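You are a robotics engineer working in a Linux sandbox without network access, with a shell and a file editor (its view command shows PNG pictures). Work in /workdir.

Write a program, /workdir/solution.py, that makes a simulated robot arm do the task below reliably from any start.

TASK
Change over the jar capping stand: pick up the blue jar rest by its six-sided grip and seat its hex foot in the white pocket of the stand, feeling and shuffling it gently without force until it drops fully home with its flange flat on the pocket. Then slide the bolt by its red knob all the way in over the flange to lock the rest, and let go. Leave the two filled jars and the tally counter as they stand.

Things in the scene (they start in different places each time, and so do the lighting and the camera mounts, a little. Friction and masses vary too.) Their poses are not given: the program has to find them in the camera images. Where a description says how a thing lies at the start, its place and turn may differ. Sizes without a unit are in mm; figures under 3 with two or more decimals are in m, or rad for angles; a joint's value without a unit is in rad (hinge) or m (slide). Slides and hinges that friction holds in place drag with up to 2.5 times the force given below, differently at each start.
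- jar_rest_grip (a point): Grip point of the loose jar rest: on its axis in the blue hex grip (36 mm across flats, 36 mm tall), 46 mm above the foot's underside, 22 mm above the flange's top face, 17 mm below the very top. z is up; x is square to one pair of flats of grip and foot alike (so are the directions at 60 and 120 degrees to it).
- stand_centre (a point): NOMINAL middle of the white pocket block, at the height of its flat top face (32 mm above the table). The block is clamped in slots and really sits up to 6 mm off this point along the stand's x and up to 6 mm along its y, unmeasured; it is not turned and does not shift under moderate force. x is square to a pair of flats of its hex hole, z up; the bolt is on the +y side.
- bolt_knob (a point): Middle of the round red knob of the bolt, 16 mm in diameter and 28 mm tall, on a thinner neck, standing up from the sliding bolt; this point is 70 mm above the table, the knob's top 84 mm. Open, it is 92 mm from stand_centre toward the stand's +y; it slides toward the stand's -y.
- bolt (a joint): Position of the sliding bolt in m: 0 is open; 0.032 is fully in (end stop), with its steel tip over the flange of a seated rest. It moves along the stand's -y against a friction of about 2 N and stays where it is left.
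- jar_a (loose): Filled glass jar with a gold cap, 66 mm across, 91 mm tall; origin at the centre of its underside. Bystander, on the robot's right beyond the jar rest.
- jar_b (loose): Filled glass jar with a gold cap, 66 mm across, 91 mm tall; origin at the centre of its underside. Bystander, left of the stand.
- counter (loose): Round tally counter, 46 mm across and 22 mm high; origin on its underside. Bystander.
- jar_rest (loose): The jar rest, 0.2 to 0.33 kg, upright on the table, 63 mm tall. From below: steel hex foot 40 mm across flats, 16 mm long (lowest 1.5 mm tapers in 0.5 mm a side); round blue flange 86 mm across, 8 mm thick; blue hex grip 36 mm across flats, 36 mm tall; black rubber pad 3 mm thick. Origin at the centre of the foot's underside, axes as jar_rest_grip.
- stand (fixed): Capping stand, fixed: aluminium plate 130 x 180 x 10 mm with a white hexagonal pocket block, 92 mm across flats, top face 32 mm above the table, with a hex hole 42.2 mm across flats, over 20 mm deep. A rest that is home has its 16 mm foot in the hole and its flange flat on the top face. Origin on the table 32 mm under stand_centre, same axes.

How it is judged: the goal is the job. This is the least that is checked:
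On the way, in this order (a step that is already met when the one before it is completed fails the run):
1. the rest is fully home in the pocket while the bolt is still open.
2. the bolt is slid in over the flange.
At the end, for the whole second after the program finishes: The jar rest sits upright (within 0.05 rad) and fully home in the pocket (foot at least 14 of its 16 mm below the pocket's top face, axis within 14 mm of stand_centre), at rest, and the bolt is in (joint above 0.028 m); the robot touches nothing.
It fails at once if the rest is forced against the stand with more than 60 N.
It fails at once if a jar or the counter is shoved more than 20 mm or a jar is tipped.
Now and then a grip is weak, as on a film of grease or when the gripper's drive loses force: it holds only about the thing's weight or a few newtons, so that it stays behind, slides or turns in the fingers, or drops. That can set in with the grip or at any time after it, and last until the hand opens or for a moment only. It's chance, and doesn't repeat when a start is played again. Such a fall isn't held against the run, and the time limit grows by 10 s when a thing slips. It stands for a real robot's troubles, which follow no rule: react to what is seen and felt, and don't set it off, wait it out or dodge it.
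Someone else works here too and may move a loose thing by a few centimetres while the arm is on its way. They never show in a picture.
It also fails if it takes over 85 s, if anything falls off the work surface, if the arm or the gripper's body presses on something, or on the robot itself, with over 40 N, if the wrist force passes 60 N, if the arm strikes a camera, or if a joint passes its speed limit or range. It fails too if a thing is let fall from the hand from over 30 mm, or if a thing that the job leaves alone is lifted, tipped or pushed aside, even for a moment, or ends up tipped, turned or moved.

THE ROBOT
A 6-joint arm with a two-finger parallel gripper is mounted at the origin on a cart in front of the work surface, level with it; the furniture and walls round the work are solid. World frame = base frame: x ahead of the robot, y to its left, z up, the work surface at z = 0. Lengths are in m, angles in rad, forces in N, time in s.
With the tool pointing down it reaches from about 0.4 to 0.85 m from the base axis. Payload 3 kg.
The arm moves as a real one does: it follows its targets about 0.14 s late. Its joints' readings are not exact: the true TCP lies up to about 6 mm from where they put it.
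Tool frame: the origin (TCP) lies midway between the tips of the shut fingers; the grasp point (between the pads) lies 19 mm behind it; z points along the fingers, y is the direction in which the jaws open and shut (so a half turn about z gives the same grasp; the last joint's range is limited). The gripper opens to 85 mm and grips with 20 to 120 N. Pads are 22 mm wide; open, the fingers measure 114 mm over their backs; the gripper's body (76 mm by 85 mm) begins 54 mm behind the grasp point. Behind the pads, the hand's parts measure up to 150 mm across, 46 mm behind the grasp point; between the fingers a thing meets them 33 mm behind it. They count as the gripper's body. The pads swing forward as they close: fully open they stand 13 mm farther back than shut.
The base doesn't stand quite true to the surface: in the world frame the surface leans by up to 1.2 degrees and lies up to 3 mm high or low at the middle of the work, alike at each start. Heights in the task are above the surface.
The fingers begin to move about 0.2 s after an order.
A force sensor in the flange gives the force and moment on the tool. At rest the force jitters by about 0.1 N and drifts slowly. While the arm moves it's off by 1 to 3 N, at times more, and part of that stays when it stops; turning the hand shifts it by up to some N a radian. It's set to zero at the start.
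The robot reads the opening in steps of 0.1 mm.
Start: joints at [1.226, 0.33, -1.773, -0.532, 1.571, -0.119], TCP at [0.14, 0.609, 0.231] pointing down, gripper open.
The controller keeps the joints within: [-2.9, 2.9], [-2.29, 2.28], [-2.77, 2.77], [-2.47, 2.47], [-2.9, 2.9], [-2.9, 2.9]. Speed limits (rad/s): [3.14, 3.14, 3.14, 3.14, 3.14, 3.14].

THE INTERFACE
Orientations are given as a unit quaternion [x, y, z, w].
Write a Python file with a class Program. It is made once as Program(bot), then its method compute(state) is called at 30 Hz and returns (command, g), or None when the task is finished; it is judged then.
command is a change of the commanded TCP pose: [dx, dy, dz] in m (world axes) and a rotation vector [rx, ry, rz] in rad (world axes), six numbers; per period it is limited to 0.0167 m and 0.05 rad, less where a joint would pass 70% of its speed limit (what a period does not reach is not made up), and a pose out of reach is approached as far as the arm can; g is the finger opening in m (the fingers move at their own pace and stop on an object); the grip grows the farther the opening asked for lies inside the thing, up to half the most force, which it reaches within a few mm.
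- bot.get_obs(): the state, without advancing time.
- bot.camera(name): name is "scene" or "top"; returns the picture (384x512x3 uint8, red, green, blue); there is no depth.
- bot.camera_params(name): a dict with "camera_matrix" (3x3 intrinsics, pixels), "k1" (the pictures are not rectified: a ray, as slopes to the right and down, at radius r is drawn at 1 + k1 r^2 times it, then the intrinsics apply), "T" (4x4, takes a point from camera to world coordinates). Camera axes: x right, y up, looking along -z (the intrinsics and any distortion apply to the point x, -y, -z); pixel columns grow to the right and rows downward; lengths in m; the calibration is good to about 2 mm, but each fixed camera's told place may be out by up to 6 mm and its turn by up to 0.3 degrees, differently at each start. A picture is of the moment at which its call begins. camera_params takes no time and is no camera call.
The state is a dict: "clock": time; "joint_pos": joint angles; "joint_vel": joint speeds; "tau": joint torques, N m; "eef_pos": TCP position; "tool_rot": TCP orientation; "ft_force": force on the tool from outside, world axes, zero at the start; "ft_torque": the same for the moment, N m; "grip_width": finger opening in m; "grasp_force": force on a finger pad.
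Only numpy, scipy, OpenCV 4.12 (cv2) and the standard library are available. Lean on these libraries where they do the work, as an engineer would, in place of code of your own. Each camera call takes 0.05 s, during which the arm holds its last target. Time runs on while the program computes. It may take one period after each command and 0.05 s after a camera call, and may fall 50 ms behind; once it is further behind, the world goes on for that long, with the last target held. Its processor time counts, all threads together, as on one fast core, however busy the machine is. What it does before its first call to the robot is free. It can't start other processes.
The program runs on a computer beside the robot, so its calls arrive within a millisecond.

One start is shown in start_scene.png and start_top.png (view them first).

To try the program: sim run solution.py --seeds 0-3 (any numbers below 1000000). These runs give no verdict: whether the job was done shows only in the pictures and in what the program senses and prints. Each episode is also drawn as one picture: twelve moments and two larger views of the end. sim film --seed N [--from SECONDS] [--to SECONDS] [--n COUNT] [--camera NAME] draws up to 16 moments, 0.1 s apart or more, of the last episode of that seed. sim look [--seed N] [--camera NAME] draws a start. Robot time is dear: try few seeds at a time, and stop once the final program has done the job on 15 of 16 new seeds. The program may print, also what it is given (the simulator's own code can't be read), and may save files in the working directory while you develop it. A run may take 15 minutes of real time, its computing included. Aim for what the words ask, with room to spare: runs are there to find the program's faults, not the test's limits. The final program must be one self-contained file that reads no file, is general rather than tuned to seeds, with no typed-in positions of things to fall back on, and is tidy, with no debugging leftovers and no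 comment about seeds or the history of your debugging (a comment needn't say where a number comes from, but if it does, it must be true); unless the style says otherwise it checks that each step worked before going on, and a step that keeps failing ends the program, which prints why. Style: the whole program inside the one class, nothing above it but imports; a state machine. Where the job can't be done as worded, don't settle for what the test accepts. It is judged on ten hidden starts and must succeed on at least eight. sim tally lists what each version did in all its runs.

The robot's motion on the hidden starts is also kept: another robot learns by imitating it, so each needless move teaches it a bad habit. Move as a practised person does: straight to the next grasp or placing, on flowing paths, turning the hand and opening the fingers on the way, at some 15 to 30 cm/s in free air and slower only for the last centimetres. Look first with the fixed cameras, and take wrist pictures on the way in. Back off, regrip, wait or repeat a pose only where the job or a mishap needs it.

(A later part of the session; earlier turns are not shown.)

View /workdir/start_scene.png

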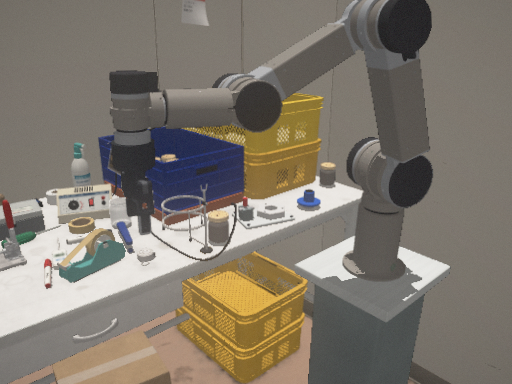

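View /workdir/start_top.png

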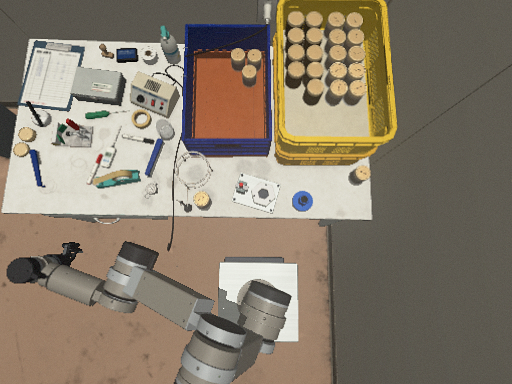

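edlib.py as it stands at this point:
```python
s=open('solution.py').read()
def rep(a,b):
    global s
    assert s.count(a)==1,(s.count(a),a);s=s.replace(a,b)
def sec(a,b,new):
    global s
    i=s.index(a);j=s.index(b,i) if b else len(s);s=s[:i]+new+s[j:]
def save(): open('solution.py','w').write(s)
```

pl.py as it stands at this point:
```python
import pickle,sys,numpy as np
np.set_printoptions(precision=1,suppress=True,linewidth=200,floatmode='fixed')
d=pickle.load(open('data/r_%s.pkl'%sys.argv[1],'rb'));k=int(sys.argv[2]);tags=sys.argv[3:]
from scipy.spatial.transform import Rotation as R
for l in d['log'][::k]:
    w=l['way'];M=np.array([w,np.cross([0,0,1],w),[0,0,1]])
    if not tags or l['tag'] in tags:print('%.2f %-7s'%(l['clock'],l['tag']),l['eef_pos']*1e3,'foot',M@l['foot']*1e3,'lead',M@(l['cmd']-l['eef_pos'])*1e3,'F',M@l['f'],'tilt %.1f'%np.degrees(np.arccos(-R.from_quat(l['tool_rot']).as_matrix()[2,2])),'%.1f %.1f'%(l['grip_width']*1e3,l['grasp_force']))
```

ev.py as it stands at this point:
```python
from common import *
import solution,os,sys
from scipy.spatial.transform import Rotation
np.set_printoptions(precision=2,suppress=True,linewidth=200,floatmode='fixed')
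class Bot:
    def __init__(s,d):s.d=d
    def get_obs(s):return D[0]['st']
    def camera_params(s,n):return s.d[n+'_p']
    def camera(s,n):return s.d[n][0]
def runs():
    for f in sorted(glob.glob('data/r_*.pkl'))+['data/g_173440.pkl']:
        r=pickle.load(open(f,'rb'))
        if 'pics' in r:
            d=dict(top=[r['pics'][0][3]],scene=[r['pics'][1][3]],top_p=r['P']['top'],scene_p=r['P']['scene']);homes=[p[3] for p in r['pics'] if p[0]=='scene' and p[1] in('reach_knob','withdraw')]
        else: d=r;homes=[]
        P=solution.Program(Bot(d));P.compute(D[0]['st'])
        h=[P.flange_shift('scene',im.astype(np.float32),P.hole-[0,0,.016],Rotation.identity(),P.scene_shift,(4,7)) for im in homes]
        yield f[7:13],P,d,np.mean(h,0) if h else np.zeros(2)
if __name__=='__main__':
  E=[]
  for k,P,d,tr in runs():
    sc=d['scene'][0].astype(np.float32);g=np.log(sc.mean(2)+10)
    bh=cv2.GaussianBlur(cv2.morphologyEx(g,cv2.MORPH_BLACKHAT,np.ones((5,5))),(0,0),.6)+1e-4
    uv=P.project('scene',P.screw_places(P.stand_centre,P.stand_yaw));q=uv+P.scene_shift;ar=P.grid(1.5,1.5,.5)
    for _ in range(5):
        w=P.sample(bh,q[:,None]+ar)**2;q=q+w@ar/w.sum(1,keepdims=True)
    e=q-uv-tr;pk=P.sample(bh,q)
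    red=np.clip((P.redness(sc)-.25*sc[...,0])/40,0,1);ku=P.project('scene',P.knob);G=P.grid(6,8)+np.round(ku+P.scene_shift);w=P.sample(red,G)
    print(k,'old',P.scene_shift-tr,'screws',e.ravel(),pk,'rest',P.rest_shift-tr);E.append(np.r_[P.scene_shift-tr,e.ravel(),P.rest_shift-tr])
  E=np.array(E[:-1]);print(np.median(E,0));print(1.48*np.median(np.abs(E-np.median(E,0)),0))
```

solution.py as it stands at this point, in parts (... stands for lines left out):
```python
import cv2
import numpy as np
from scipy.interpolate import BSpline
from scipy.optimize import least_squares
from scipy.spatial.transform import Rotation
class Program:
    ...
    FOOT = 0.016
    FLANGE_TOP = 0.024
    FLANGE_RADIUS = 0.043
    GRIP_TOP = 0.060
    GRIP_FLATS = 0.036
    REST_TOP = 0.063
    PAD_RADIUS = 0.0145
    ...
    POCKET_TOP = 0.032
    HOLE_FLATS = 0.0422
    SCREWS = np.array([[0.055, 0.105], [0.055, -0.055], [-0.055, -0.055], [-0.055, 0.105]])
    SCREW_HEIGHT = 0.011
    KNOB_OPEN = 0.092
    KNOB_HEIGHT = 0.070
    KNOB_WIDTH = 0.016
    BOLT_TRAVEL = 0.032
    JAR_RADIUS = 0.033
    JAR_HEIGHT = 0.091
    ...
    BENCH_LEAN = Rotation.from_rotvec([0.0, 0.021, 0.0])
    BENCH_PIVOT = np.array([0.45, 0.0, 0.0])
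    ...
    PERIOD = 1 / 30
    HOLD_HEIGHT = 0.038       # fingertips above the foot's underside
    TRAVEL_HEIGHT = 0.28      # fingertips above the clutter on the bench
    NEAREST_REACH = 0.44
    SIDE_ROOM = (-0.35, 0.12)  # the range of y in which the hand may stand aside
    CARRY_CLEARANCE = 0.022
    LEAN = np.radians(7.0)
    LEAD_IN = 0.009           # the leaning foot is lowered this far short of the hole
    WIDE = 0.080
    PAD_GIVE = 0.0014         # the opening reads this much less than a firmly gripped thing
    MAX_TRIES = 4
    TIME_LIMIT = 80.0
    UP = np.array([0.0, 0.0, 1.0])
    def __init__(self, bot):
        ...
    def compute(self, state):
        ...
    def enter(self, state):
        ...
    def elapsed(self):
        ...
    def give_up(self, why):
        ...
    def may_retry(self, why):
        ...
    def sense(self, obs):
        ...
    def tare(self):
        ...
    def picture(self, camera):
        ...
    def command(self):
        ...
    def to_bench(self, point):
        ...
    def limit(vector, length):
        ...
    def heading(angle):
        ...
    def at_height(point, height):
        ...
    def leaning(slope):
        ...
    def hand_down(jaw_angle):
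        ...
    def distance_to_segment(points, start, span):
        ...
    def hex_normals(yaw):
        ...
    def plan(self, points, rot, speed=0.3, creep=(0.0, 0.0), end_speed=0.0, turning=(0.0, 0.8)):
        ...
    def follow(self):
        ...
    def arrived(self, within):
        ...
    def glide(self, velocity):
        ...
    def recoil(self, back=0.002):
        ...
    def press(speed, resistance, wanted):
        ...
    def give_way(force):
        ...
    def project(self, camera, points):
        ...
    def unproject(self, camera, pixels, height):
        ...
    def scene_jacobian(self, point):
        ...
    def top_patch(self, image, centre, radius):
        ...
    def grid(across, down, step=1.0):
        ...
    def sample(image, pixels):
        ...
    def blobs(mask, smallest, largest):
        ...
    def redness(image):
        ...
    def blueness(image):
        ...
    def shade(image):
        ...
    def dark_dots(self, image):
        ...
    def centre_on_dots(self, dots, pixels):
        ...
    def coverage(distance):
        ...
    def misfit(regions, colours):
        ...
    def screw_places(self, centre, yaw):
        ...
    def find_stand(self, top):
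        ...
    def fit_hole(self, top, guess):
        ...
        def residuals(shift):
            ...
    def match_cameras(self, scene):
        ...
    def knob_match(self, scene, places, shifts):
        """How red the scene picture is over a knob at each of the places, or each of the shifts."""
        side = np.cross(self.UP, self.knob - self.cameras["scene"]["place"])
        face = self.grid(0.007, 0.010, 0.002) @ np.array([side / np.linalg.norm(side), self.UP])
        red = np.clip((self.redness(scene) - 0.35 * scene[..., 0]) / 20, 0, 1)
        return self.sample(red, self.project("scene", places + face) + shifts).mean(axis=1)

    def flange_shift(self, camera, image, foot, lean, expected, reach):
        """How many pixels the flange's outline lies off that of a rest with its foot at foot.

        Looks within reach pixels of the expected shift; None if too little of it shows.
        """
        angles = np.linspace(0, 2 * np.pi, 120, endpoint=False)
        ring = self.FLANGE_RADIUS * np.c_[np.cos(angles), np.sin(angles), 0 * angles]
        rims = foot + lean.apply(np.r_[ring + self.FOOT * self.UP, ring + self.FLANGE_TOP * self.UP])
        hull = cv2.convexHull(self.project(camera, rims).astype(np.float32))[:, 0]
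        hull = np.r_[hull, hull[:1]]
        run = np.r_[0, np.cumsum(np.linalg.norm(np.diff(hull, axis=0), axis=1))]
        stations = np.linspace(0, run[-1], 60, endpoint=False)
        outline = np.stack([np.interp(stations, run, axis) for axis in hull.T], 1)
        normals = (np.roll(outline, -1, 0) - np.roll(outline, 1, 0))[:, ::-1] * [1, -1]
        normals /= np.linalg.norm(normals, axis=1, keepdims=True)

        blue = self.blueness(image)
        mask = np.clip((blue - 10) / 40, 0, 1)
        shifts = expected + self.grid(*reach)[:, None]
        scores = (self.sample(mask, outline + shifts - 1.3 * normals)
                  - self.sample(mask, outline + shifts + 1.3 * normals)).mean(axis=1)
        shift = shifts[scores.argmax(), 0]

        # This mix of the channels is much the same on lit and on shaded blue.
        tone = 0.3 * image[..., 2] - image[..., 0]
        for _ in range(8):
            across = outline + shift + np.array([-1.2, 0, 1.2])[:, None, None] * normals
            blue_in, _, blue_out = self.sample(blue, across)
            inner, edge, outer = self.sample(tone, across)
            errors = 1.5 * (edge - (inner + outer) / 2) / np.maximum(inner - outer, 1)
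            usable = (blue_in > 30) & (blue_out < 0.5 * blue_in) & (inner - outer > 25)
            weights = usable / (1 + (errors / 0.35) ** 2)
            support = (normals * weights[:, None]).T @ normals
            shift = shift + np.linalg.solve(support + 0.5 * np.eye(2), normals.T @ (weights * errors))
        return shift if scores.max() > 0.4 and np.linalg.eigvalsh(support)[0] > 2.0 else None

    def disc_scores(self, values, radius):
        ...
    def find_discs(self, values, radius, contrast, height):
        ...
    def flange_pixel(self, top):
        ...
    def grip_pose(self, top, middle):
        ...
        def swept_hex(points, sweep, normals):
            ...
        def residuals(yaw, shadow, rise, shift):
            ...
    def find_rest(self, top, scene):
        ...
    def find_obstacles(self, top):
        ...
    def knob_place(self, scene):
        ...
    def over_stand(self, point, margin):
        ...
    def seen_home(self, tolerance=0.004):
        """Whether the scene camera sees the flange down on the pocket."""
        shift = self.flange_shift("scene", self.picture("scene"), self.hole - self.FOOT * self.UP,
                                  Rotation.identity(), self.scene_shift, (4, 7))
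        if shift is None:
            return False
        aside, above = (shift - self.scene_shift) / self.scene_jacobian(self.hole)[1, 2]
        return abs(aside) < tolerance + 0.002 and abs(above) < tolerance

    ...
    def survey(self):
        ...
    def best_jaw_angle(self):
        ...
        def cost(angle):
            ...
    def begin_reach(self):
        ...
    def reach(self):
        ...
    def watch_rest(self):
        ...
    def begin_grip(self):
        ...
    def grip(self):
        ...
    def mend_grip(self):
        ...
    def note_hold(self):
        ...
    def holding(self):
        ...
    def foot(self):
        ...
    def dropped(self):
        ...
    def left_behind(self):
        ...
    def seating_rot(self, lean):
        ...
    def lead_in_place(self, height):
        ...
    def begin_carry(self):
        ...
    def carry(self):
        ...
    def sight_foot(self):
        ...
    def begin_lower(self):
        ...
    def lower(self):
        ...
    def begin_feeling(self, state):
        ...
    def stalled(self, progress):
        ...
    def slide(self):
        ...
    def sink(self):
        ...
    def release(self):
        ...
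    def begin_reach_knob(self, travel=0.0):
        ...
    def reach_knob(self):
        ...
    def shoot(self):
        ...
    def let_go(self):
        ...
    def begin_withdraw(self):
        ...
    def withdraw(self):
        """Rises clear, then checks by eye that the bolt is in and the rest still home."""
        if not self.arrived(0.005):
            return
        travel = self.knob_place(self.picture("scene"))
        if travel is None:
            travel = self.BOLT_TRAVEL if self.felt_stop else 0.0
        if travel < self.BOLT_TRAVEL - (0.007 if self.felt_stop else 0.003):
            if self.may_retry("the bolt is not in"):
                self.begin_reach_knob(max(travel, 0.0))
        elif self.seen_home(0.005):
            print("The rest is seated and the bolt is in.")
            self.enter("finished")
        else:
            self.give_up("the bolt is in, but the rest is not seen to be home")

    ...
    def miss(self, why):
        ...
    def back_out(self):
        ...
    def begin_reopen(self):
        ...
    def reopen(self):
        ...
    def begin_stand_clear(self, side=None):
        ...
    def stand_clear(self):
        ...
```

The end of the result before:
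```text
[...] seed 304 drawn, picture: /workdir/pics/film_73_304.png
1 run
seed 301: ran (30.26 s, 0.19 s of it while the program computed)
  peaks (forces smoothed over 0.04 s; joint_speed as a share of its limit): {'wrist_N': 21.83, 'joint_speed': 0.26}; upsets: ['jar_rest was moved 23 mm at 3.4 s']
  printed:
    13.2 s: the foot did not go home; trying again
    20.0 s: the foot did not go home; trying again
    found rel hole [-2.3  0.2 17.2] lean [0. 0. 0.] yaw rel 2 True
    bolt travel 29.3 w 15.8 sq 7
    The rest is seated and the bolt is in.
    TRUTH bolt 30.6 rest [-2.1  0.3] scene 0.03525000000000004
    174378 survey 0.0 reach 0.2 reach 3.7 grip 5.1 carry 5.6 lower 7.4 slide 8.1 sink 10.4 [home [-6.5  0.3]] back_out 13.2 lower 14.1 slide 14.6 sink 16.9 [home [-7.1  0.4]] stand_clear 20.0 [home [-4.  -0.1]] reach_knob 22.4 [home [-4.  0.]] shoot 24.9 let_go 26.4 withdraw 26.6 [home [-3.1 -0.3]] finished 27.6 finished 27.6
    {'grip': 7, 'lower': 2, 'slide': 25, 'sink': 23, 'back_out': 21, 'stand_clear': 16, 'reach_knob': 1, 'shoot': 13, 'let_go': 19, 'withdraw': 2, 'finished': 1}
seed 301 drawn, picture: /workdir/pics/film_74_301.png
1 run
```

```bash
cd /workdir && cat common.py; cat > pv.py <<'E'
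import pickle,sys,cv2,numpy as np
import importlib,solution
def load(k):
    d=pickle.load(open('data/r_%s.pkl'%k,'rb'));p=solution.Program.__new__(solution.Program);p.cameras=d['P'];vars(p).update(d['info']);return d,p
if __name__=='__main__':
  rows=[];Z=10
  for k in sys.argv[1:]:
    d,p=load(k);t=[]
    sc=[x for x in d['pics'] if x[0]=='scene']
    for n,tag,st,im in [sc[0]]+[x for x in sc if x[1]=='sink'][:1]+[x for x in sc if x[1]=='withdraw'][:1]:
        u,v=np.round(p.project('scene',p.hole+[0,.03,.0])).astype(int);a=cv2.resize(im[v-25:v+25,u-32:u+32,::-1],None,fx=Z,fy=Z,interpolation=cv2.INTER_NEAREST)
        def dot(P,c):
            for q in np.atleast_2d(p.project('scene',P)+p.scene_shift): cv2.circle(a,tuple(np.round((q-[u-32,v-25]+.5)*Z).astype(int).tolist()),2,c,-1)
        dot(p.screw_places(p.stand_centre,p.stand_yaw),(0,255,0));dot(p.knob,(0,255,255));dot(p.knob+.032*p.bolt_way,(255,255,0))
        an=np.linspace(0,6.28,24);R=np.c_[np.cos(an),np.sin(an),0*an]
        dot(p.hole+(R*.022 if tag=='survey' else R*.043+[0,0,.008]),(255,0,255))
        cv2.putText(a,'%s %s %.1f %s'%(k,tag,st['clock'],np.round(p.scene_shift,1)),(0,14),0,.5,(0,0,255));t.append(a)
    t+=[0*t[0]]*(3-len(t));rows.append(np.hstack(t))
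  cv2.imwrite('z.png',np.vstack(rows))
E
python3 pv.py 166302 174378
```

View /workdir/z.png

```text
import cv2,glob,pickle,numpy as np
ids=[196244,195953,182665,197836,198091,172968,180762,197223,171717,170528,185636,173451]
D=[pickle.load(open('data/g_%d.pkl'%i,'rb')) for i in ids]
def proj(p,X):
    X=np.asarray(X,float);T=p['T'];c=(X-T[:3,3])@T[:3,:3]
    u=np.stack([c[...,0],-c[...,1]],-1)/-c[...,2:]
    u=u*(1+p['k1']*(u**2).sum(-1,keepdims=True));K=p['camera_matrix']
    return u*K[0,0]+K[:2,2]
def ray(p,uv):
    K=p['camera_matrix'];d=(np.asarray(uv,float)-K[:2,2])/K[0,0];u=d
    for _ in range(6):u=d/(1+p['k1']*(u**2).sum(-1,keepdims=True))
    return np.stack([u[...,0],-u[...,1],-np.ones(u.shape[:-1])],-1)@p['T'][:3,:3].T
def back(p,uv,z):
    r=ray(p,uv);o=p['T'][:3,3];return o+r*((z-o[2])/r[...,2:])
def rest(d):
    h=cv2.cvtColor(d['top'][0],cv2.COLOR_RGB2HSV)
    m=((h[...,0]>98)&(h[...,0]<120)&(h[...,1]>100)&(h[...,2]>130)).astype(np.uint8);m[:,280-10:]*=1;m[:,:280]=0;m[:160]=0
    y,x=np.nonzero(m);return back(d['top_p'],[(x.min()+x.max())/2,(y.min()+y.max())/2],.024)
```

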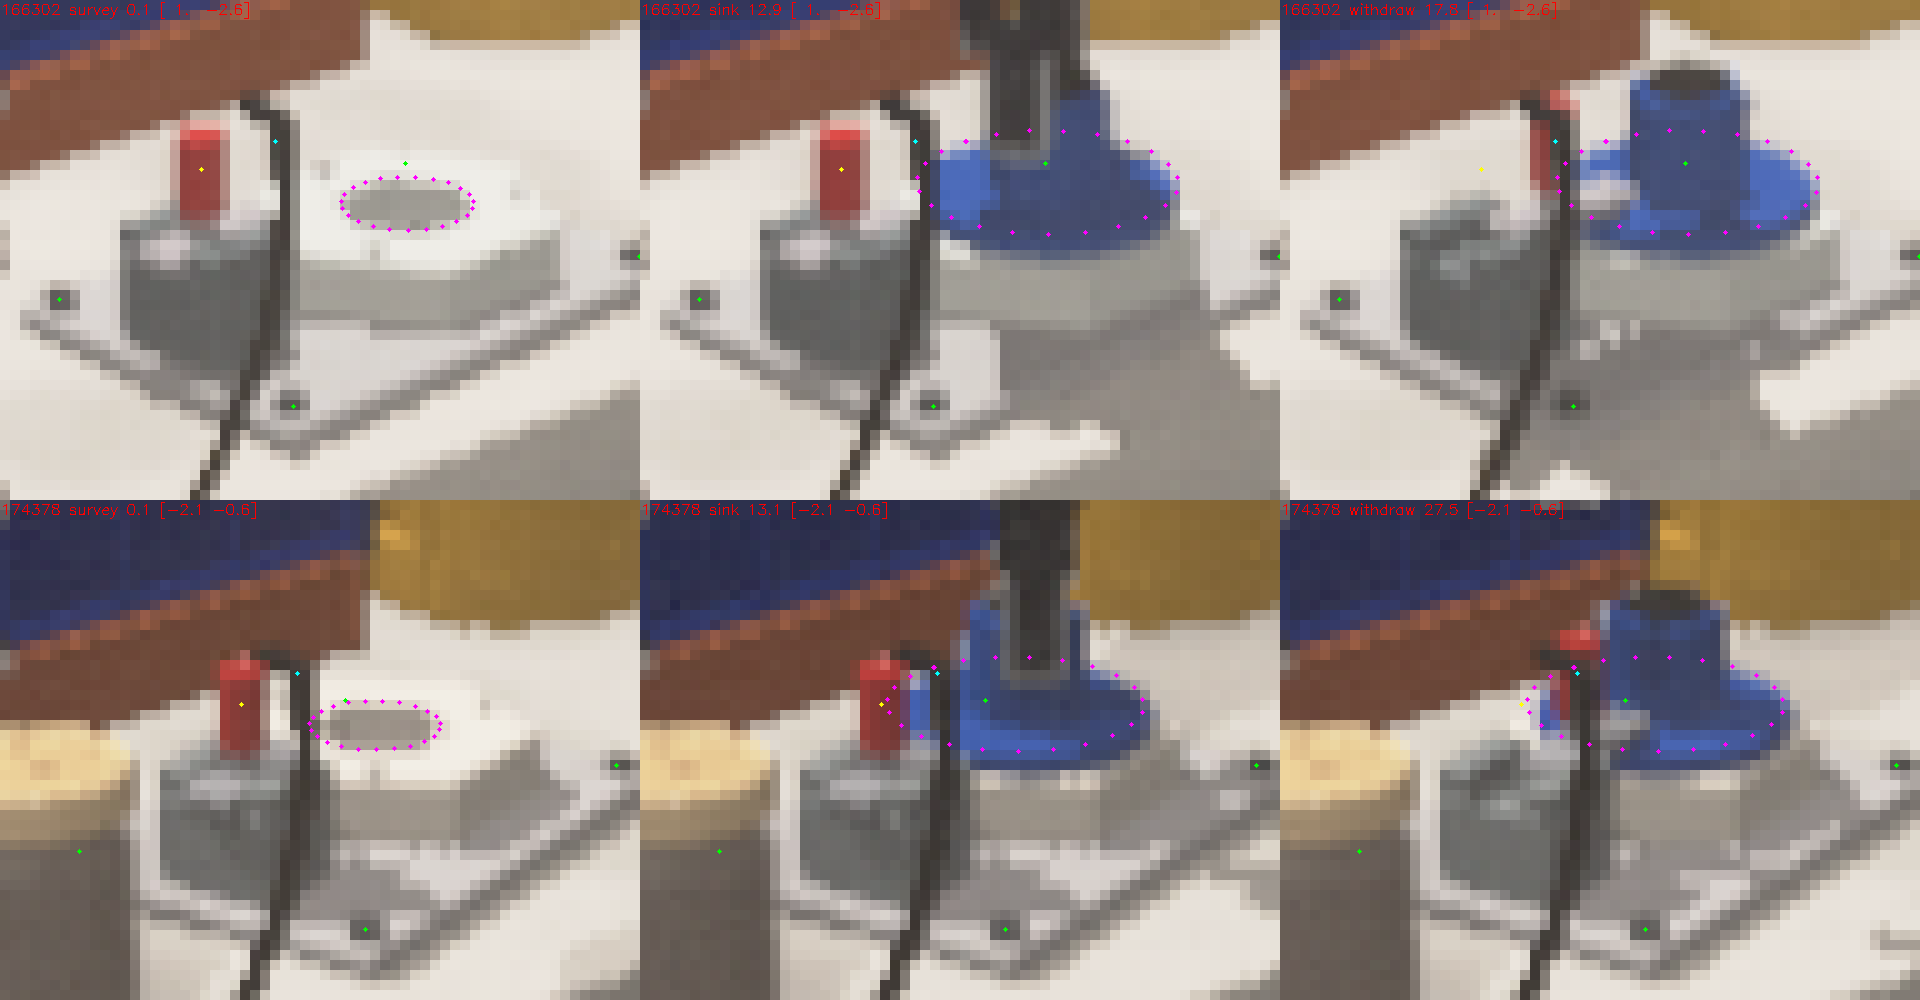

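```bash
cd /workdir && python3 pl.py 174378 4 lower slide sink | head -60; cat > pt.py <<'E'
from pv import *
rows=[];Z=14
for k in sys.argv[1:]:
    d,p=load(k);tops=[x for x in d['pics'] if x[0]=='top'];t=[]
    for n,tag,st,im in (tops[0],tops[-1]):
        u,v=np.round(p.project('top',p.hole+[0,.02,.0])).astype(int);a=cv2.resize(im[v-22:v+22,u-30:u+30,::-1],None,fx=Z,fy=Z,interpolation=cv2.INTER_NEAREST)
        def dot(P,c):
            for q in np.atleast_2d(p.project('top',P)): cv2.circle(a,tuple(np.round((q-[u-30,v-22]+.5)*Z).astype(int).tolist()),2,c,-1)
        dot(p.screw_places(p.stand_centre,p.stand_yaw),(0,255,0))
        an=p.stand_yaw+np.pi/6+np.arange(6)*np.pi/3;dot(p.hole+.02436*np.c_[np.cos(an),np.sin(an),0*an],(0,0,255))
        an=np.linspace(0,6.28,24);dot(p.hole+np.c_[np.cos(an),np.sin(an),0*an]*.043+[0,0,.008],(255,0,255));t.append(a)
    rows.append(np.hstack(t));print((p.hole-p.stand_centre)*1e3)
cv2.imwrite('z.png',np.vstack(rows))
E
python3 pt.py 174378
```

View /workdir/z.png

```text
7.54 lower   [477.2  51.8  92.2] foot [-12.1   5.7  21.7] lead [ 1.0 -3.4 -4.3] F [-0.5  0.6  0.4] tilt 6.1 34.6 60.1
7.67 lower   [478.1  54.5  89.1] foot [-11.0   3.1  18.6] lead [ 1.2 -2.2 -6.1] F [-0.3 -0.7  0.3] tilt 6.1 34.6 60.1
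7.81 lower   [478.5  56.5  84.5] foot [-9.9  1.3 14.0] lead [ 0.7 -1.1 -6.0] F [ 0.3 -0.2 -0.6] tilt 6.2 34.6 60.1
7.94 lower   [478.8  57.7  80.2] foot [-9.4  0.2  9.7] lead [ 0.3 -0.1 -3.7] F [ 0.0 -0.1 -0.0] tilt 6.2 34.6 60.1
8.07 lower   [479.0  58.1  77.7] foot [-9.3 -0.3  7.2] lead [ 0.2  0.3 -3.2] F [-0.3 -0.5  0.1] tilt 6.2 34.6 60.1
8.21 slide   [479.2  58.3  76.0] foot [-9.3 -0.6  5.4] lead [ 0.3  0.5 -2.0] F [-0.2 -0.0 -0.5] tilt 6.2 34.6 60.1
8.34 slide   [479.3  58.3  75.1] foot [-9.4 -0.7  4.5] lead [ 1.1  0.6 -1.9] F [-0.3  0.0  0.1] tilt 6.2 34.6 60.1
8.47 slide   [479.6  58.7  74.6] foot [-9.3 -1.2  4.1] lead [ 2.0  1.1 -2.3] F [-0.4  0.5 -0.2] tilt 6.3 34.6 60.1
8.61 slide   [479.9  59.4  74.5] foot [-9.2 -1.9  3.9] lead [ 2.8  1.8 -2.9] F [-0.3  0.5 -0.2] tilt 6.3 34.6 60.1
8.74 slide   [479.0  60.1  73.6] foot [-8.1 -1.8  3.0] lead [ 2.6  1.7 -2.8] F [0.3 0.2 0.1] tilt 6.3 34.6 60.1
8.88 slide   [477.3  60.7  72.2] foot [-6.3 -1.1  1.6] lead [ 1.9  1.0 -2.2] F [-0.5 -0.1 -0.1] tilt 6.2 34.6 60.1
9.01 slide   [476.1  61.4  71.1] foot [-4.9 -0.8  0.5] lead [ 1.5  0.7 -1.9] F [-0.7  0.0  0.1] tilt 6.2 34.6 60.1
9.14 slide   [475.3  61.8  70.2] foot [-4.1 -0.4 -0.3] lead [ 1.5  0.4 -1.8] F [-1.0  1.2  1.3] tilt 6.2 34.6 60.3
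9.28 slide   [474.9  62.3  69.8] foot [-3.5 -0.6 -0.7] lead [ 1.8  0.7 -1.7] F [-1.9  2.5  6.5] tilt 6.3 34.6 60.9
9.41 slide   [474.4  62.6  69.7] foot [-3.0 -0.4 -0.9] lead [ 2.3  0.7 -1.6] F [-3.0  1.9  8.9] tilt 6.3 34.6 61.1
9.54 slide   [473.6  62.9  69.5] foot [-2.2 -0.1 -1.0] lead [ 2.4  0.5 -1.4] F [-3.8  2.4 10.0] tilt 6.4 34.6 61.2
9.68 slide   [472.8  63.1  69.4] foot [-1.5  0.2 -1.2] lead [ 2.5  0.4 -1.3] F [-4.2  2.8 11.3] tilt 6.4 34.6 61.4
9.81 slide   [472.1  63.3  69.2] foot [-0.8  0.6 -1.4] lead [ 2.5  0.4 -1.1] F [-4.7  3.4 12.3] tilt 6.4 34.6 61.5
9.94 slide   [471.1  63.6  68.8] foot [ 0.1  1.1 -1.7] lead [ 2.4  0.3 -0.8] F [-2.9  1.6  7.0] tilt 6.4 34.6 60.3
10.07 slide   [469.2  64.1  67.7] foot [ 2.0  2.1 -2.8] lead [ 1.1 -0.5 -0.4] F [-3.5  2.7  0.6] tilt 6.3 34.6 60.4
10.21 slide   [469.1  64.3  68.1] foot [ 2.1  2.0 -2.4] lead [ 0.3 -0.2 -1.6] F [-5.2  3.0 -1.5] tilt 6.3 34.6 60.2
10.34 slide   [469.3  64.3  67.7] foot [ 2.0  1.9 -2.8] lead [ 0.5  0.3 -1.9] F [-3.3  3.8  1.6] tilt 6.4 34.6 60.5
10.47 sink    [469.3  64.3  67.1] foot [ 1.9  1.9 -3.5] lead [ 0.2  0.9 -2.1] F [-3.4  4.5  1.9] tilt 6.4 34.6 60.5
10.61 sink    [469.1  64.2  66.5] foot [ 2.0  2.0 -4.0] lead [-1.0  1.3 -2.2] F [-7.4  3.4  3.3] tilt 6.4 34.6 60.6
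10.74 sink    [469.1  64.2  66.4] foot [ 2.0  2.1 -4.1] lead [-2.7  1.8 -2.8] F [-8.6  2.6  3.6] tilt 6.4 34.6 60.7
10.88 sink    [468.1  62.7  64.1] foot [ 2.1  4.0 -6.5] lead [-4.7  0.2 -0.9] F [-18.0  -2.7   6.9] tilt 5.8 34.6 61.2
11.01 sink    [468.7  62.0  61.8] foot [ 1.9  4.1 -8.9] lead [-6.2 -0.0  1.1] F [-14.7  -4.5   5.4] tilt 4.8 34.6 61.1
11.14 sink    [469.5  61.3  60.4] foot [  1.7   4.1 -10.4] lead [-7.3 -0.5  2.0] F [-8.8 -4.6  3.6] tilt 3.7 34.6 60.9
11.28 sink    [470.4  60.8  58.9] foot [  1.5   3.9 -11.9] lead [-7.5 -0.8  2.9] F [-2.2 -1.7  0.7] tilt 2.5 34.6 60.8
11.41 sink    [472.4  59.4  58.9] foot [ -0.2   3.5 -12.0] lead [-5.6 -0.4  2.2] F [ 1.1  0.5 -0.2] tilt 1.6 34.6 60.8
11.54 sink    [473.6  59.2  59.0] foot [ -0.5   2.7 -11.9] lead [-3.9  0.5  1.2] F [12.2  1.8  1.9] tilt 0.9 34.6 61.3
11.68 sink    [473.8  59.0  58.7] foot [ -0.3   2.7 -12.2] lead [-2.4  0.5  0.7] F [ 8.6 -0.5  2.1] tilt 1.0 34.6 61.2
11.81 sink    [473.6  58.7  58.4] foot [ -0.2   3.1 -12.5] lead [-1.8  0.1  0.2] F [ 3.6 -0.2  0.9] tilt 1.2 34.6 61.1
11.94 sink    [473.8  58.7  58.3] foot [ -0.2   2.9 -12.6] lead [-1.0  0.3 -0.5] F [6.4 1.1 1.1] tilt 1.3 34.6 61.1
12.07 sink    [473.8  58.7  58.3] foot [ -0.2   2.9 -12.6] lead [-0.1  0.6 -1.3] F [7.1 1.4 1.0] tilt 1.3 34.6 61.1
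12.21 sink    [473.8  58.7  58.3] foot [ -0.2   2.9 -12.6] lead [ 0.8  0.8 -2.2] F [6.9 1.4 1.0] tilt 1.3 34.6 61.1
12.34 sink    [474.3  59.0  58.8] foot [ -0.4   2.2 -12.0] lead [ 2.2  1.7 -3.6] F [11.1  1.6 -2.0] tilt 1.1 34.6 60.8
12.47 sink    [474.4  59.2  59.0] foot [ -0.5   1.9 -11.9] lead [ 3.9  2.1 -4.9] F [14.3  4.0  0.7] tilt 1.0 34.6 61.4
12.61 sink    [474.1  59.1  58.7] foot [ -0.3   2.1 -12.1] lead [ 5.2  2.2 -5.4] F [9.3 2.8 2.6] tilt 0.8 34.6 61.5
12.74 sink    [473.5  59.1  58.3] foot [  0.0   2.5 -12.5] lead [ 5.2  2.0 -5.8] F [1.3 0.2 0.8] tilt 0.7 34.6 61.4
12.88 sink    [471.4  59.2  55.9] foot [  1.7   3.9 -15.0] lead [ 3.6  0.6 -4.0] F [ 0.2 -0.8 -0.4] tilt 0.9 34.6 61.5
13.01 sink    [471.1  59.7  54.8] foot [  2.2   3.7 -16.1] lead [ 2.6  0.4 -3.4] F [-6.0 -3.4  3.1] tilt 0.9 34.6 61.9
14.18 lower   [471.6  59.5  84.2] foot [ 1.7  2.9 13.4] lead [-3.8 -1.1 -1.8] F [0.1 0.1 0.1] tilt 1.2 34.6 62.2
14.31 lower   [477.9  57.3  87.3] foot [-5.6  0.0 16.6] lead [-1.3  0.3 -8.5] F [-0.6 -0.2  0.7] tilt 1.0 34.6 62.2
14.44 lower   [482.3  55.6  85.2] foot [-12.1  -1.8  14.6] lead [ 2.1  1.7 -8.3] F [-0.3  0.2  0.0] tilt 4.0 34.6 62.2
14.57 lower   [483.9  55.0  82.7] foot [-15.0  -2.4  12.2] lead [ 3.2  2.1 -7.7] F [ 0.0 -0.0  0.3] tilt 5.9 34.6 62.2
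14.71 slide   [483.1  55.0  79.3] foot [-14.7  -1.8   8.9] lead [ 2.6  1.6 -5.2] F [-0.3 -0.1  0.5] tilt 6.3 34.6 62.2
14.84 slide   [481.8  55.3  76.5] foot [-13.5  -1.1   6.1] lead [ 1.4  0.9 -3.2] F [-0.4 -0.2 -0.3] tilt 6.2 34.6 62.2
14.97 slide   [481.1  55.6  74.8] foot [-12.7  -0.7   4.4] lead [ 1.1  0.6 -2.3] F [-0.6 -0.1  0.2] tilt 6.2 34.6 62.2
15.11 slide   [480.5  56.0  73.6] foot [-12.0  -0.5   3.2] lead [ 1.3  0.5 -1.9] F [-0.8 -0.3  0.2] tilt 6.2 34.6 62.2
15.24 slide   [479.7  56.6  72.6] foot [-11.0  -0.4   2.2] lead [ 1.3  0.4 -1.7] F [-0.5 -0.8  0.2] tilt 6.2 34.6 62.2
15.38 slide   [478.9  57.2  71.8] foot [-10.0  -0.4   1.3] lead [ 1.2  0.3 -1.6] F [-0.6 -0.1  0.4] tilt 6.2 34.6 62.2
15.51 slide   [478.2  57.9  71.0] foot [-9.0 -0.4  0.5] lead [ 1.1  0.3 -1.5] F [-0.7 -0.5  0.5] tilt 6.2 34.6 62.2
15.64 slide   [477.6  58.4  70.4] foot [-8.3 -0.4 -0.1] lead [ 1.3  0.3 -1.6] F [-0.9 -0.1  1.7] tilt 6.2 34.6 62.4
15.78 slide   [477.3  58.8  70.1] foot [-7.8 -0.5 -0.4] lead [ 1.9  0.4 -1.6] F [-1.5  0.9  6.8] tilt 6.3 34.6 63.0
15.91 slide   [476.8  59.4  69.8] foot [-7.0 -0.6 -0.6] lead [ 2.1  0.5 -1.4] F [-2.1  1.2  9.1] tilt 6.3 34.6 63.3
16.04 slide   [476.0  60.1  69.7] foot [-6.0 -0.6 -0.7] lead [ 2.1  0.6 -1.3] F [-2.4  1.3 10.6] tilt 6.3 34.6 63.4
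16.18 slide   [475.3  60.9  69.6] foot [-5.0 -0.7 -0.9] lead [ 2.2  0.6 -1.2] F [-2.5  1.6 11.9] tilt 6.3 34.6 63.6
16.31 slide   [474.6  61.5  69.4] foot [-3.9 -0.6 -1.0] lead [ 2.2  0.7 -1.0] F [-3.0  1.6 13.3] tilt 6.3 34.6 63.8
16.44 slide   [473.8  62.1  69.2] foot [-3.0 -0.5 -1.2] lead [ 2.3  0.6 -0.8] F [-3.1  1.2 14.7] tilt 6.3 34.6 64.0
[ 4.55676527  5.07375441 32.        ]
Exception ignored on flushing sys.stdout:
BrokenPipeError: [Errno 32] Broken pipe
```

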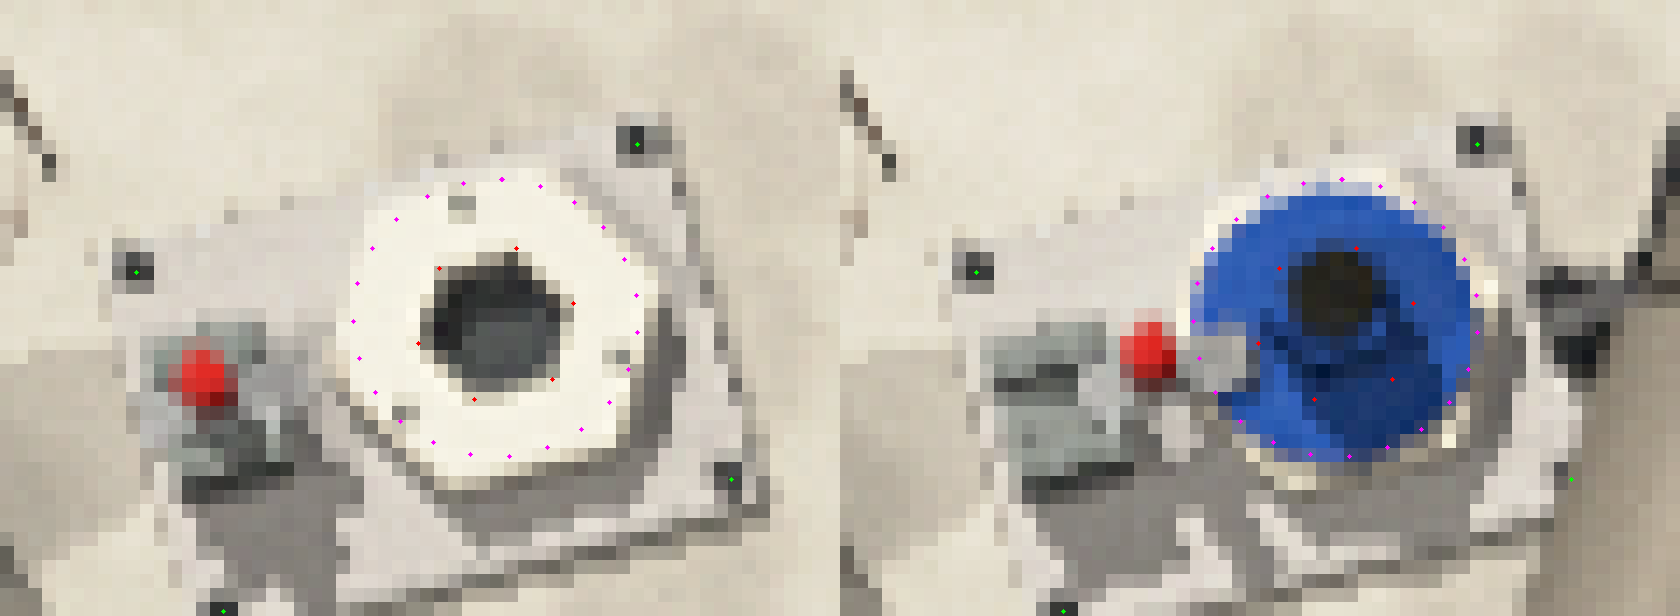

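```bash
cd /workdir && cp solution.py old9.py && cat > ed9.py <<'E'
from edlib import *
rep('''        """How red the scene picture is over a knob at each of the places, or each of the shifts."""
''','''        """How red the scene picture is over a knob at each of the places, or each of the shifts.

        Black pixels are left out, as they may be the cable that hangs in front of the stand.
        """
''')
rep('''        return self.sample(red, self.project("scene", places + face) + shifts).mean(axis=1)
''','''        in_view = np.maximum(red, np.clip((scene.max(axis=2) - 65) / 25, 0, 1))
        pixels = self.project("scene", places + face) + shifts
        return self.sample(red, pixels).mean(axis=1) / (0.2 + 0.8 * self.sample(in_view, pixels).mean(axis=1))
''')
rep("return abs(aside) < tolerance + 0.002 and abs(above) < tolerance","return abs(aside) < 0.010 and abs(above) < tolerance")
rep("(0.007 if self.felt_stop else 0.003)","(0.010 if self.felt_stop else 0.003)")
save()
E
python3 ed9.py; cat > tk.py <<'E'
import glob,pickle,numpy as np,solution,old9,os
for f in sorted(glob.glob('data/r_*.pkl'),key=os.path.getmtime):
    d=pickle.load(open(f,'rb'))
    if 'axes' not in d['P']['top']: continue
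    out=[]
    for M in (old9,solution):
        p=M.Program.__new__(M.Program);p.cameras=d['P']
        top=[x for x in d['pics'] if x[0]=='top'][0][3].astype(np.float32);sc=[x for x in d['pics'] if x[0]=='scene']
        p.find_stand(top);p.scene_shift=p.match_cameras(sc[0][3].astype(np.float32))
        w=[x for x in sc if x[1]=='withdraw']
        g=lambda x:(lambda r:np.nan if r is None else r*1e3)(p.knob_place(x[3].astype(np.float32)))
        out.append('%s open %.1f end %.1f'%(np.round(p.scene_shift,1),g(sc[0]),g(w[-1]) if w else -99))
    print(f[7:-4],' | '.join('%-40s'%o for o in out))
E
python3 tk.py
```

```text
197836 [-2.4 -0.7] open 0.8 end 31.8            | [-2.4 -0.7] open -1.2 end 31.8          
196244 [2.9 1.3] open 2.3 end 31.3              | [2.9 1.3] open 1.0 end 31.3             
195953 [ 0.  -0.3] open 4.3 end 30.0            | [ 0.  -0.3] open 4.3 end 30.0           
182665 [0.4 2.7] open -0.5 end 32.0             | [0.4 2.7] open -0.5 end 31.3            
198091 [-1.5 -1.3] open 1.8 end 30.5            | [-1.5 -1.3] open 1.8 end 30.5           
180762 [-2.2 -1.5] open 1.8 end 31.3            | [-2.2 -1.5] open 2.0 end 29.3           
197223 [1.6 1.6] open 0.3 end 32.0              | [1.6 1.6] open 0.3 end 32.0             
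172968 [-2.1 -1. ] open 1.5 end 31.3            | [-2.1 -1. ] open 3.0 end 31.3           
173440 [-0.3 -0.9] open 1.3 end 32.5            | [-0.3 -0.9] open 1.3 end 32.5           
166302 [ 1.  -2.6] open -0.5 end 23.6           | [ 1.  -2.6] open -0.5 end 28.3          
174378 [-2.1 -0.6] open -0.5 end 34.4           | [-2.1 -0.6] open -0.5 end 34.0
```

```bash
cd /workdir && cat solution.py dbg.txt > dev.py; sim run dev.py --seeds 302
```

```text
seed 302: ran (27.49 s, 0.17 s of it while the program computed)
  peaks (forces smoothed over 0.04 s; joint_speed as a share of its limit): {'wrist_N': 23.54, 'joint_speed': 0.45}; upsets: ['jar_rest was moved 35 mm at 3.7 s']
  printed:
    6.8 s: the fingers did not close on the flats; trying again
    found rel hole [-131.8 -408.6    0. ] lean [0. 0. 0.] yaw rel -6 False
    seat err (slide,side,z) [ 0.5 -0.3  0.6] corr [ 4.7 -6.   0.8] w 34.5
    bolt travel 36.5 w 15.8 sq 6
    The rest is seated and the bolt is in.
    TRUTH bolt 31.6 rest [-1.5  0.3] scene 0.031250000000000035
    186050 survey 0.0 reach 0.2 reach 4.0 grip 5.9 stand_clear 6.8 reach 9.0 reach 10.5 grip 12.0 carry 12.5 lower 14.8 slide 15.5 sink 17.1 [home [0.5 1.1]] release 19.8 reach_knob 20.1 [home [0.4 1.1]] shoot 21.8 let_go 23.7 withdraw 24.0 [home [0.6 1.1]] finished 24.9 finished 24.9
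    {'grip': 8, 'stand_clear': 2, 'lower': 1, 'slide': 5, 'sink': 21, 'release': 26, 'reach_knob': 18, 'shoot': 10, 'let_go': 15, 'withdraw': 2, 'finished': 2}
seed 302 drawn, picture: /workdir/pics/film_75_302.png
1 run
```

```bash
cd /workdir && cat > pr.py <<'E'
from pv import *
d,p=load(sys.argv[1]);t=[]
P=np.array([p.hole[0]-.1318,p.hole[1]-.4086,.02])
for n,tag,st,im in d['pics']:
    if st['clock']>12.5:break
    u,v=np.round(p.project(n,P)).astype(int);a=cv2.resize(im[v-36:v+28,u-32:u+32,::-1],None,fx=4,fy=4,interpolation=cv2.INTER_CUBIC)
    cv2.putText(a,'%s %.1f'%(tag,st['clock']),(0,14),0,.5,(0,0,255));t.append(a)
t+=[0*t[0]]*(-len(t)%6);cv2.imwrite('z.png',np.vstack([np.hstack(t[i:i+6]) for i in range(0,len(t),6)]))
E
python3 pr.py 186050; python3 pl.py 186050 3 grip | head -20
```

View /workdir/z.png

```text
5.92 grip    [ 388.0 -343.4   39.7] foot [0.0 0.0 0.0] lead [-0.1  0.3 -1.7] F [-0.3  0.4  0.2] tilt 1.1 80.0 0.0
6.03 grip    [ 388.0 -343.4   38.9] foot [0.0 0.0 0.0] lead [-0.1  0.3 -0.9] F [-0.6  0.6  0.6] tilt 1.1 80.0 0.0
6.12 grip    [ 388.0 -343.4   38.6] foot [0.0 0.0 0.0] lead [-0.1  0.3 -0.6] F [-0.7  0.7  1.0] tilt 1.1 76.5 0.0
6.22 grip    [ 388.0 -343.4   38.6] foot [0.0 0.0 0.0] lead [-0.1  0.3 -0.6] F [-0.7  0.4  1.1] tilt 1.1 62.6 0.0
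6.33 grip    [ 388.1 -343.4   38.6] foot [0.0 0.0 0.0] lead [-0.0  0.3 -0.6] F [-0.5  0.5  1.0] tilt 1.1 47.8 0.0
6.42 grip    [ 388.1 -343.4   38.6] foot [0.0 0.0 0.0] lead [-0.0  0.3 -0.6] F [-1.0  0.3  1.3] tilt 1.1 32.2 0.1
6.53 grip    [ 388.1 -343.4   38.6] foot [0.0 0.0 0.0] lead [-0.0  0.3 -0.6] F [-0.8  0.3  0.8] tilt 1.1 24.1 0.0
6.62 grip    [ 388.1 -343.4   38.6] foot [0.0 0.0 0.0] lead [-0.0  0.3 -0.6] F [-0.8  0.3  1.1] tilt 1.1 24.0 0.0
6.72 grip    [ 388.1 -343.4   38.6] foot [0.0 0.0 0.0] lead [-0.0  0.3 -0.6] F [-0.7  0.4  0.9] tilt 1.1 24.0 0.0
6.83 grip    [ 388.1 -343.4   38.6] foot [0.0 0.0 0.0] lead [-0.0  0.3 -0.6] F [-0.6  0.3  1.0] tilt 1.1 24.0 0.0
12.07 grip    [ 372.8 -372.3   39.4] foot [0.0 0.0 0.0] lead [-0.1  0.3 -1.4] F [-0.4  0.3 -0.2] tilt 1.1 80.0 0.0
12.18 grip    [ 372.8 -372.3   38.7] foot [0.0 0.0 0.0] lead [-0.1  0.3 -0.7] F [-0.1  0.6 -0.2] tilt 1.1 80.0 0.0
12.28 grip    [ 372.8 -372.3   38.6] foot [0.0 0.0 0.0] lead [-0.1  0.3 -0.6] F [0.0 0.6 0.1] tilt 1.1 67.4 0.0
12.38 grip    [ 372.8 -372.3   38.6] foot [0.0 0.0 0.0] lead [-0.1  0.3 -0.6] F [0.0 0.6 0.2] tilt 1.1 52.9 0.0
12.47 grip    [ 372.8 -372.3   38.6] foot [0.0 0.0 0.0] lead [-0.1  0.3 -0.6] F [0.6 0.3 0.8] tilt 1.1 37.4 0.6
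```

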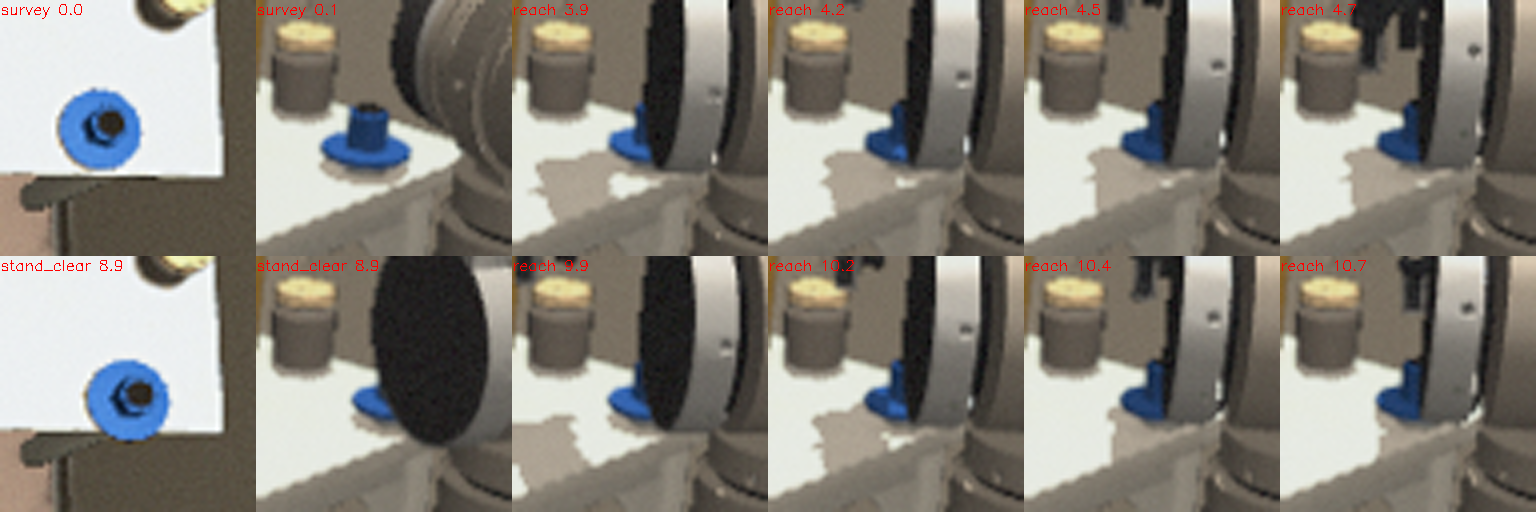

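```bash
cd /workdir && sim film --seed 302 --from 3.4 --to 5.2 --n 9 --camera top
```

```text
picture: /workdir/pics/part_0_302.png
```

View /workdir/pics/part_0_302.png

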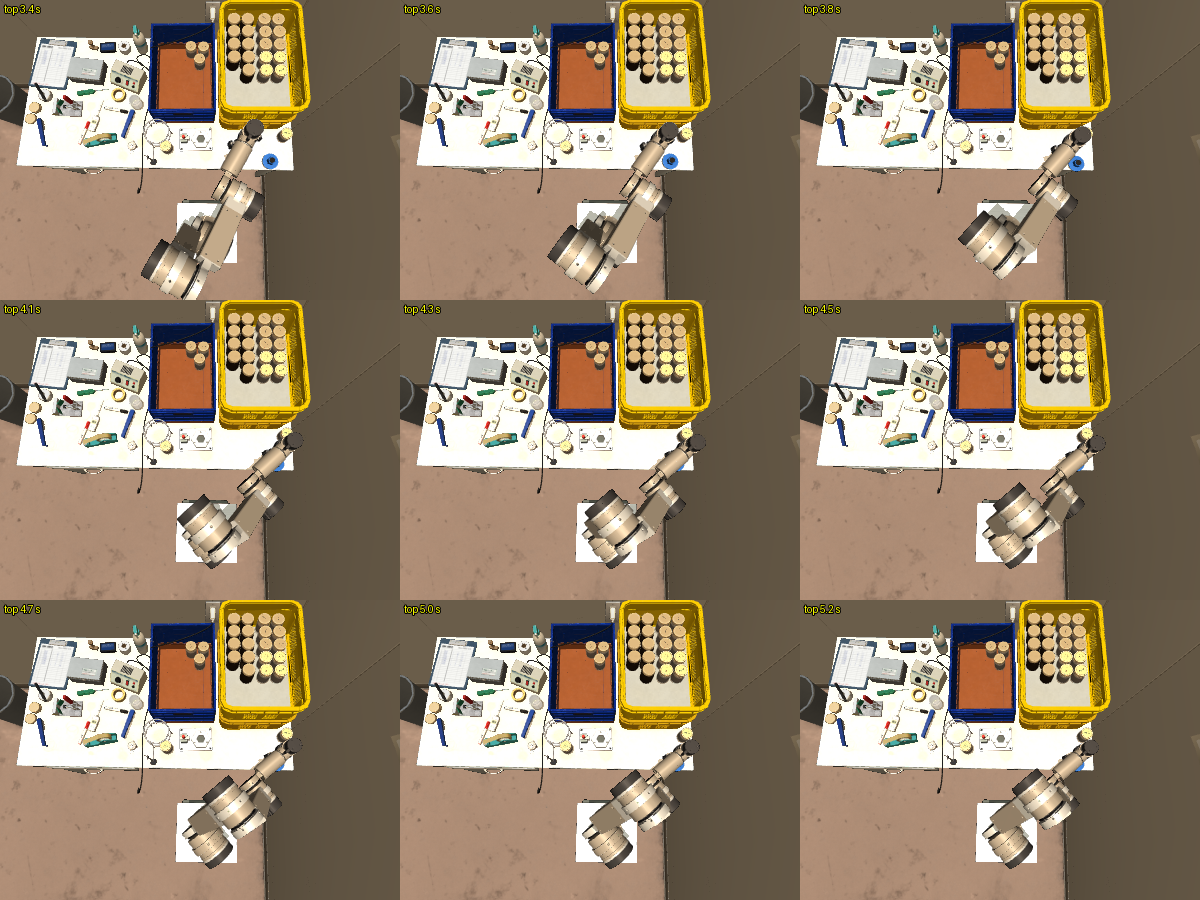

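```bash
cd /workdir && cat > th.py <<'E'
import glob,pickle,numpy as np,os,types
from scipy.spatial.transform import Rotation as R
src=open('solution.py').read().replace("return shift if scores.max() > 0.4 and np.linalg.eigvalsh(support)[0] > 2.0 else None","self.q=(scores.max(),np.linalg.eigvalsh(support)[0]);return shift")
M={};exec(src,M);P=M['Program']
for f in sorted(glob.glob('data/r_*.pkl'),key=os.path.getmtime):
    d=pickle.load(open(f,'rb'))
    if 'axes' not in d['P']['top']: continue
    p=P.__new__(P);p.cameras=d['P']
    top=[x for x in d['pics'] if x[0]=='top'][0][3].astype(np.float32);sc=[x for x in d['pics'] if x[0]=='scene']
    p.find_stand(top);p.scene_shift=p.match_cameras(sc[0][3].astype(np.float32));p.find_rest(top,sc[0][3].astype(np.float32))
    o=[]
    for x in sc:
        if x[1]!='reach':continue
        s=p.flange_shift('scene',x[3].astype(np.float32),p.rest,R.identity(),p.rest_shift,(18,8))
        m=np.linalg.solve(p.scene_jacobian(p.rest+[0,0,.024])[:,:2],s-p.rest_shift)*1e3
        o.append('(%.0f,%.0f|%.2f,%.1f)'%(*m,*p.q))
    print(f[7:-4],' '.join(o[:9]))
E
python3 th.py
```

```text
197836 (-14,24|0.78,11.0) (-14,24|0.76,11.6) (-14,24|0.76,10.8) (-14,24|0.76,10.7)
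196244 (-1,0|0.72,10.3) (-0,-1|0.74,10.9) (-0,-1|0.76,11.0) (2,-4|0.76,9.0) (1,-4|0.68,9.9) (1,-4|0.69,10.6) (2,-5|0.71,10.7)
195953 (0,0|0.83,7.1) (0,0|0.82,7.2) (0,0|0.83,7.2) (15,77|0.05,0.0) (24,71|0.04,0.0) (18,74|0.05,0.2) (16,75|0.05,0.0) (16,76|0.05,0.0)
182665 (0,-0|0.80,9.4) (18,-11|0.79,9.3) (17,-11|0.79,10.2) (18,-11|0.79,9.7) (107,-19|0.00,0.0) (107,-19|0.00,0.0) (107,-19|0.00,0.0) (107,-19|0.00,0.0)
198091 
180762 (-0,0|0.81,9.9) (-0,0|0.81,9.7) (-1,1|0.81,9.9)
197223 (-0,0|0.82,8.1) (-0,0|0.80,8.2) (-1,1|0.76,7.9) (-1,1|0.74,8.4)
172968 (-3,-1|0.54,5.2) (-3,-1|0.52,5.0) (-3,-1|0.51,5.3) (-5,2|0.50,5.1) (-5,1|0.50,5.1)
173440 (-4,-22|0.21,4.4) (-3,-22|0.26,5.2) (-3,-23|0.32,5.7) (-3,-22|0.33,5.7) (-2,5|0.36,5.8) (-2,5|0.36,5.8) (-2,5|0.35,5.6) (-2,5|0.36,5.4)
166302 (-2,-1|0.48,6.0) (-2,-2|0.49,5.8) (-2,-2|0.49,5.8)
174378 (19,12|0.77,8.5) (19,12|0.76,8.6) (19,12|0.77,8.4) (19,12|0.76,8.5)
186050 (-14,-35|0.40,5.8) (-14,-34|0.39,5.9) (-14,-35|0.38,5.9) (-14,-35|0.38,5.9) (-17,-30|0.40,5.7) (-17,-30|0.40,5.8) (-17,-30|0.39,5.8) (-17,-30|0.39,5.9)
```

```bash
cd /workdir && python3 - <<'E'
from edlib import *
rep("scores.max() > 0.4 and np.linalg","scores.max() > 0.25 and np.linalg")
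save()
E
awk 'length>120' solution.py; md5sum solution.py; sim run solution.py --seeds 400-407 | grep -v drawn
```

```text
fc2ab71c4a6f7161d04a3c3654311b53  solution.py
seed 400: ran (18.45 s, 0.15 s of it while the program computed)
  peaks (forces smoothed over 0.04 s; joint_speed as a share of its limit): {'wrist_N': 18.19, 'joint_speed': 0.47}
  printed:
    The rest is seated and the bolt is in.
seed 401: ran (18.25 s, 0.13 s of it while the program computed)
  peaks (forces smoothed over 0.04 s; joint_speed as a share of its limit): {'wrist_N': 21.31, 'joint_speed': 0.46}; upsets: ['jar_rest was moved 19 mm at 3.4 s']
  printed:
    The rest is seated and the bolt is in.
seed 402: ran (18.38 s, 0.13 s of it while the program computed)
  peaks (forces smoothed over 0.04 s; joint_speed as a share of its limit): {'wrist_N': 19.05, 'joint_speed': 0.47}; upsets: ['jar_rest was moved 20 mm at 3.5 s']
  printed:
    Stopped: the bolt is in, but the rest is not seen to be home
seed 403: ran (19.91 s, 0.12 s of it while the program computed)
  peaks (forces smoothed over 0.04 s; joint_speed as a share of its limit): {'wrist_N': 18.67, 'joint_speed': 0.46}; upsets: ['jar_rest was moved 28 mm at 3.5 s']
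  printed:
    The rest is seated and the bolt is in.
seed 404: ran (18.35 s, 0.13 s of it while the program computed)
  peaks (forces smoothed over 0.04 s; joint_speed as a share of its limit): {'wrist_N': 19.57, 'joint_speed': 0.46}; upsets: ['jar_rest was moved 27 mm at 3.5 s']
  printed:
    The rest is seated and the bolt is in.
seed 405: ran (18.66 s, 0.12 s of it while the program computed)
  peaks (forces smoothed over 0.04 s; joint_speed as a share of its limit): {'wrist_N': 26.86, 'joint_speed': 0.46}
  printed:
    The rest is seated and the bolt is in.
seed 406: ran (17.93 s, 0.13 s of it while the program computed)
  peaks (forces smoothed over 0.04 s; joint_speed as a share of its limit): {'wrist_N': 22.53, 'joint_speed': 0.45}
  printed:
    The rest is seated and the bolt is in.
seed 407: ran (20.47 s, 0.14 s of it while the program computed)
  peaks (forces smoothed over 0.04 s; joint_speed as a share of its limit): {'wrist_N': 22.94, 'joint_speed': 0.47}
  printed:
    The rest is seated and the bolt is in.
8 run
```

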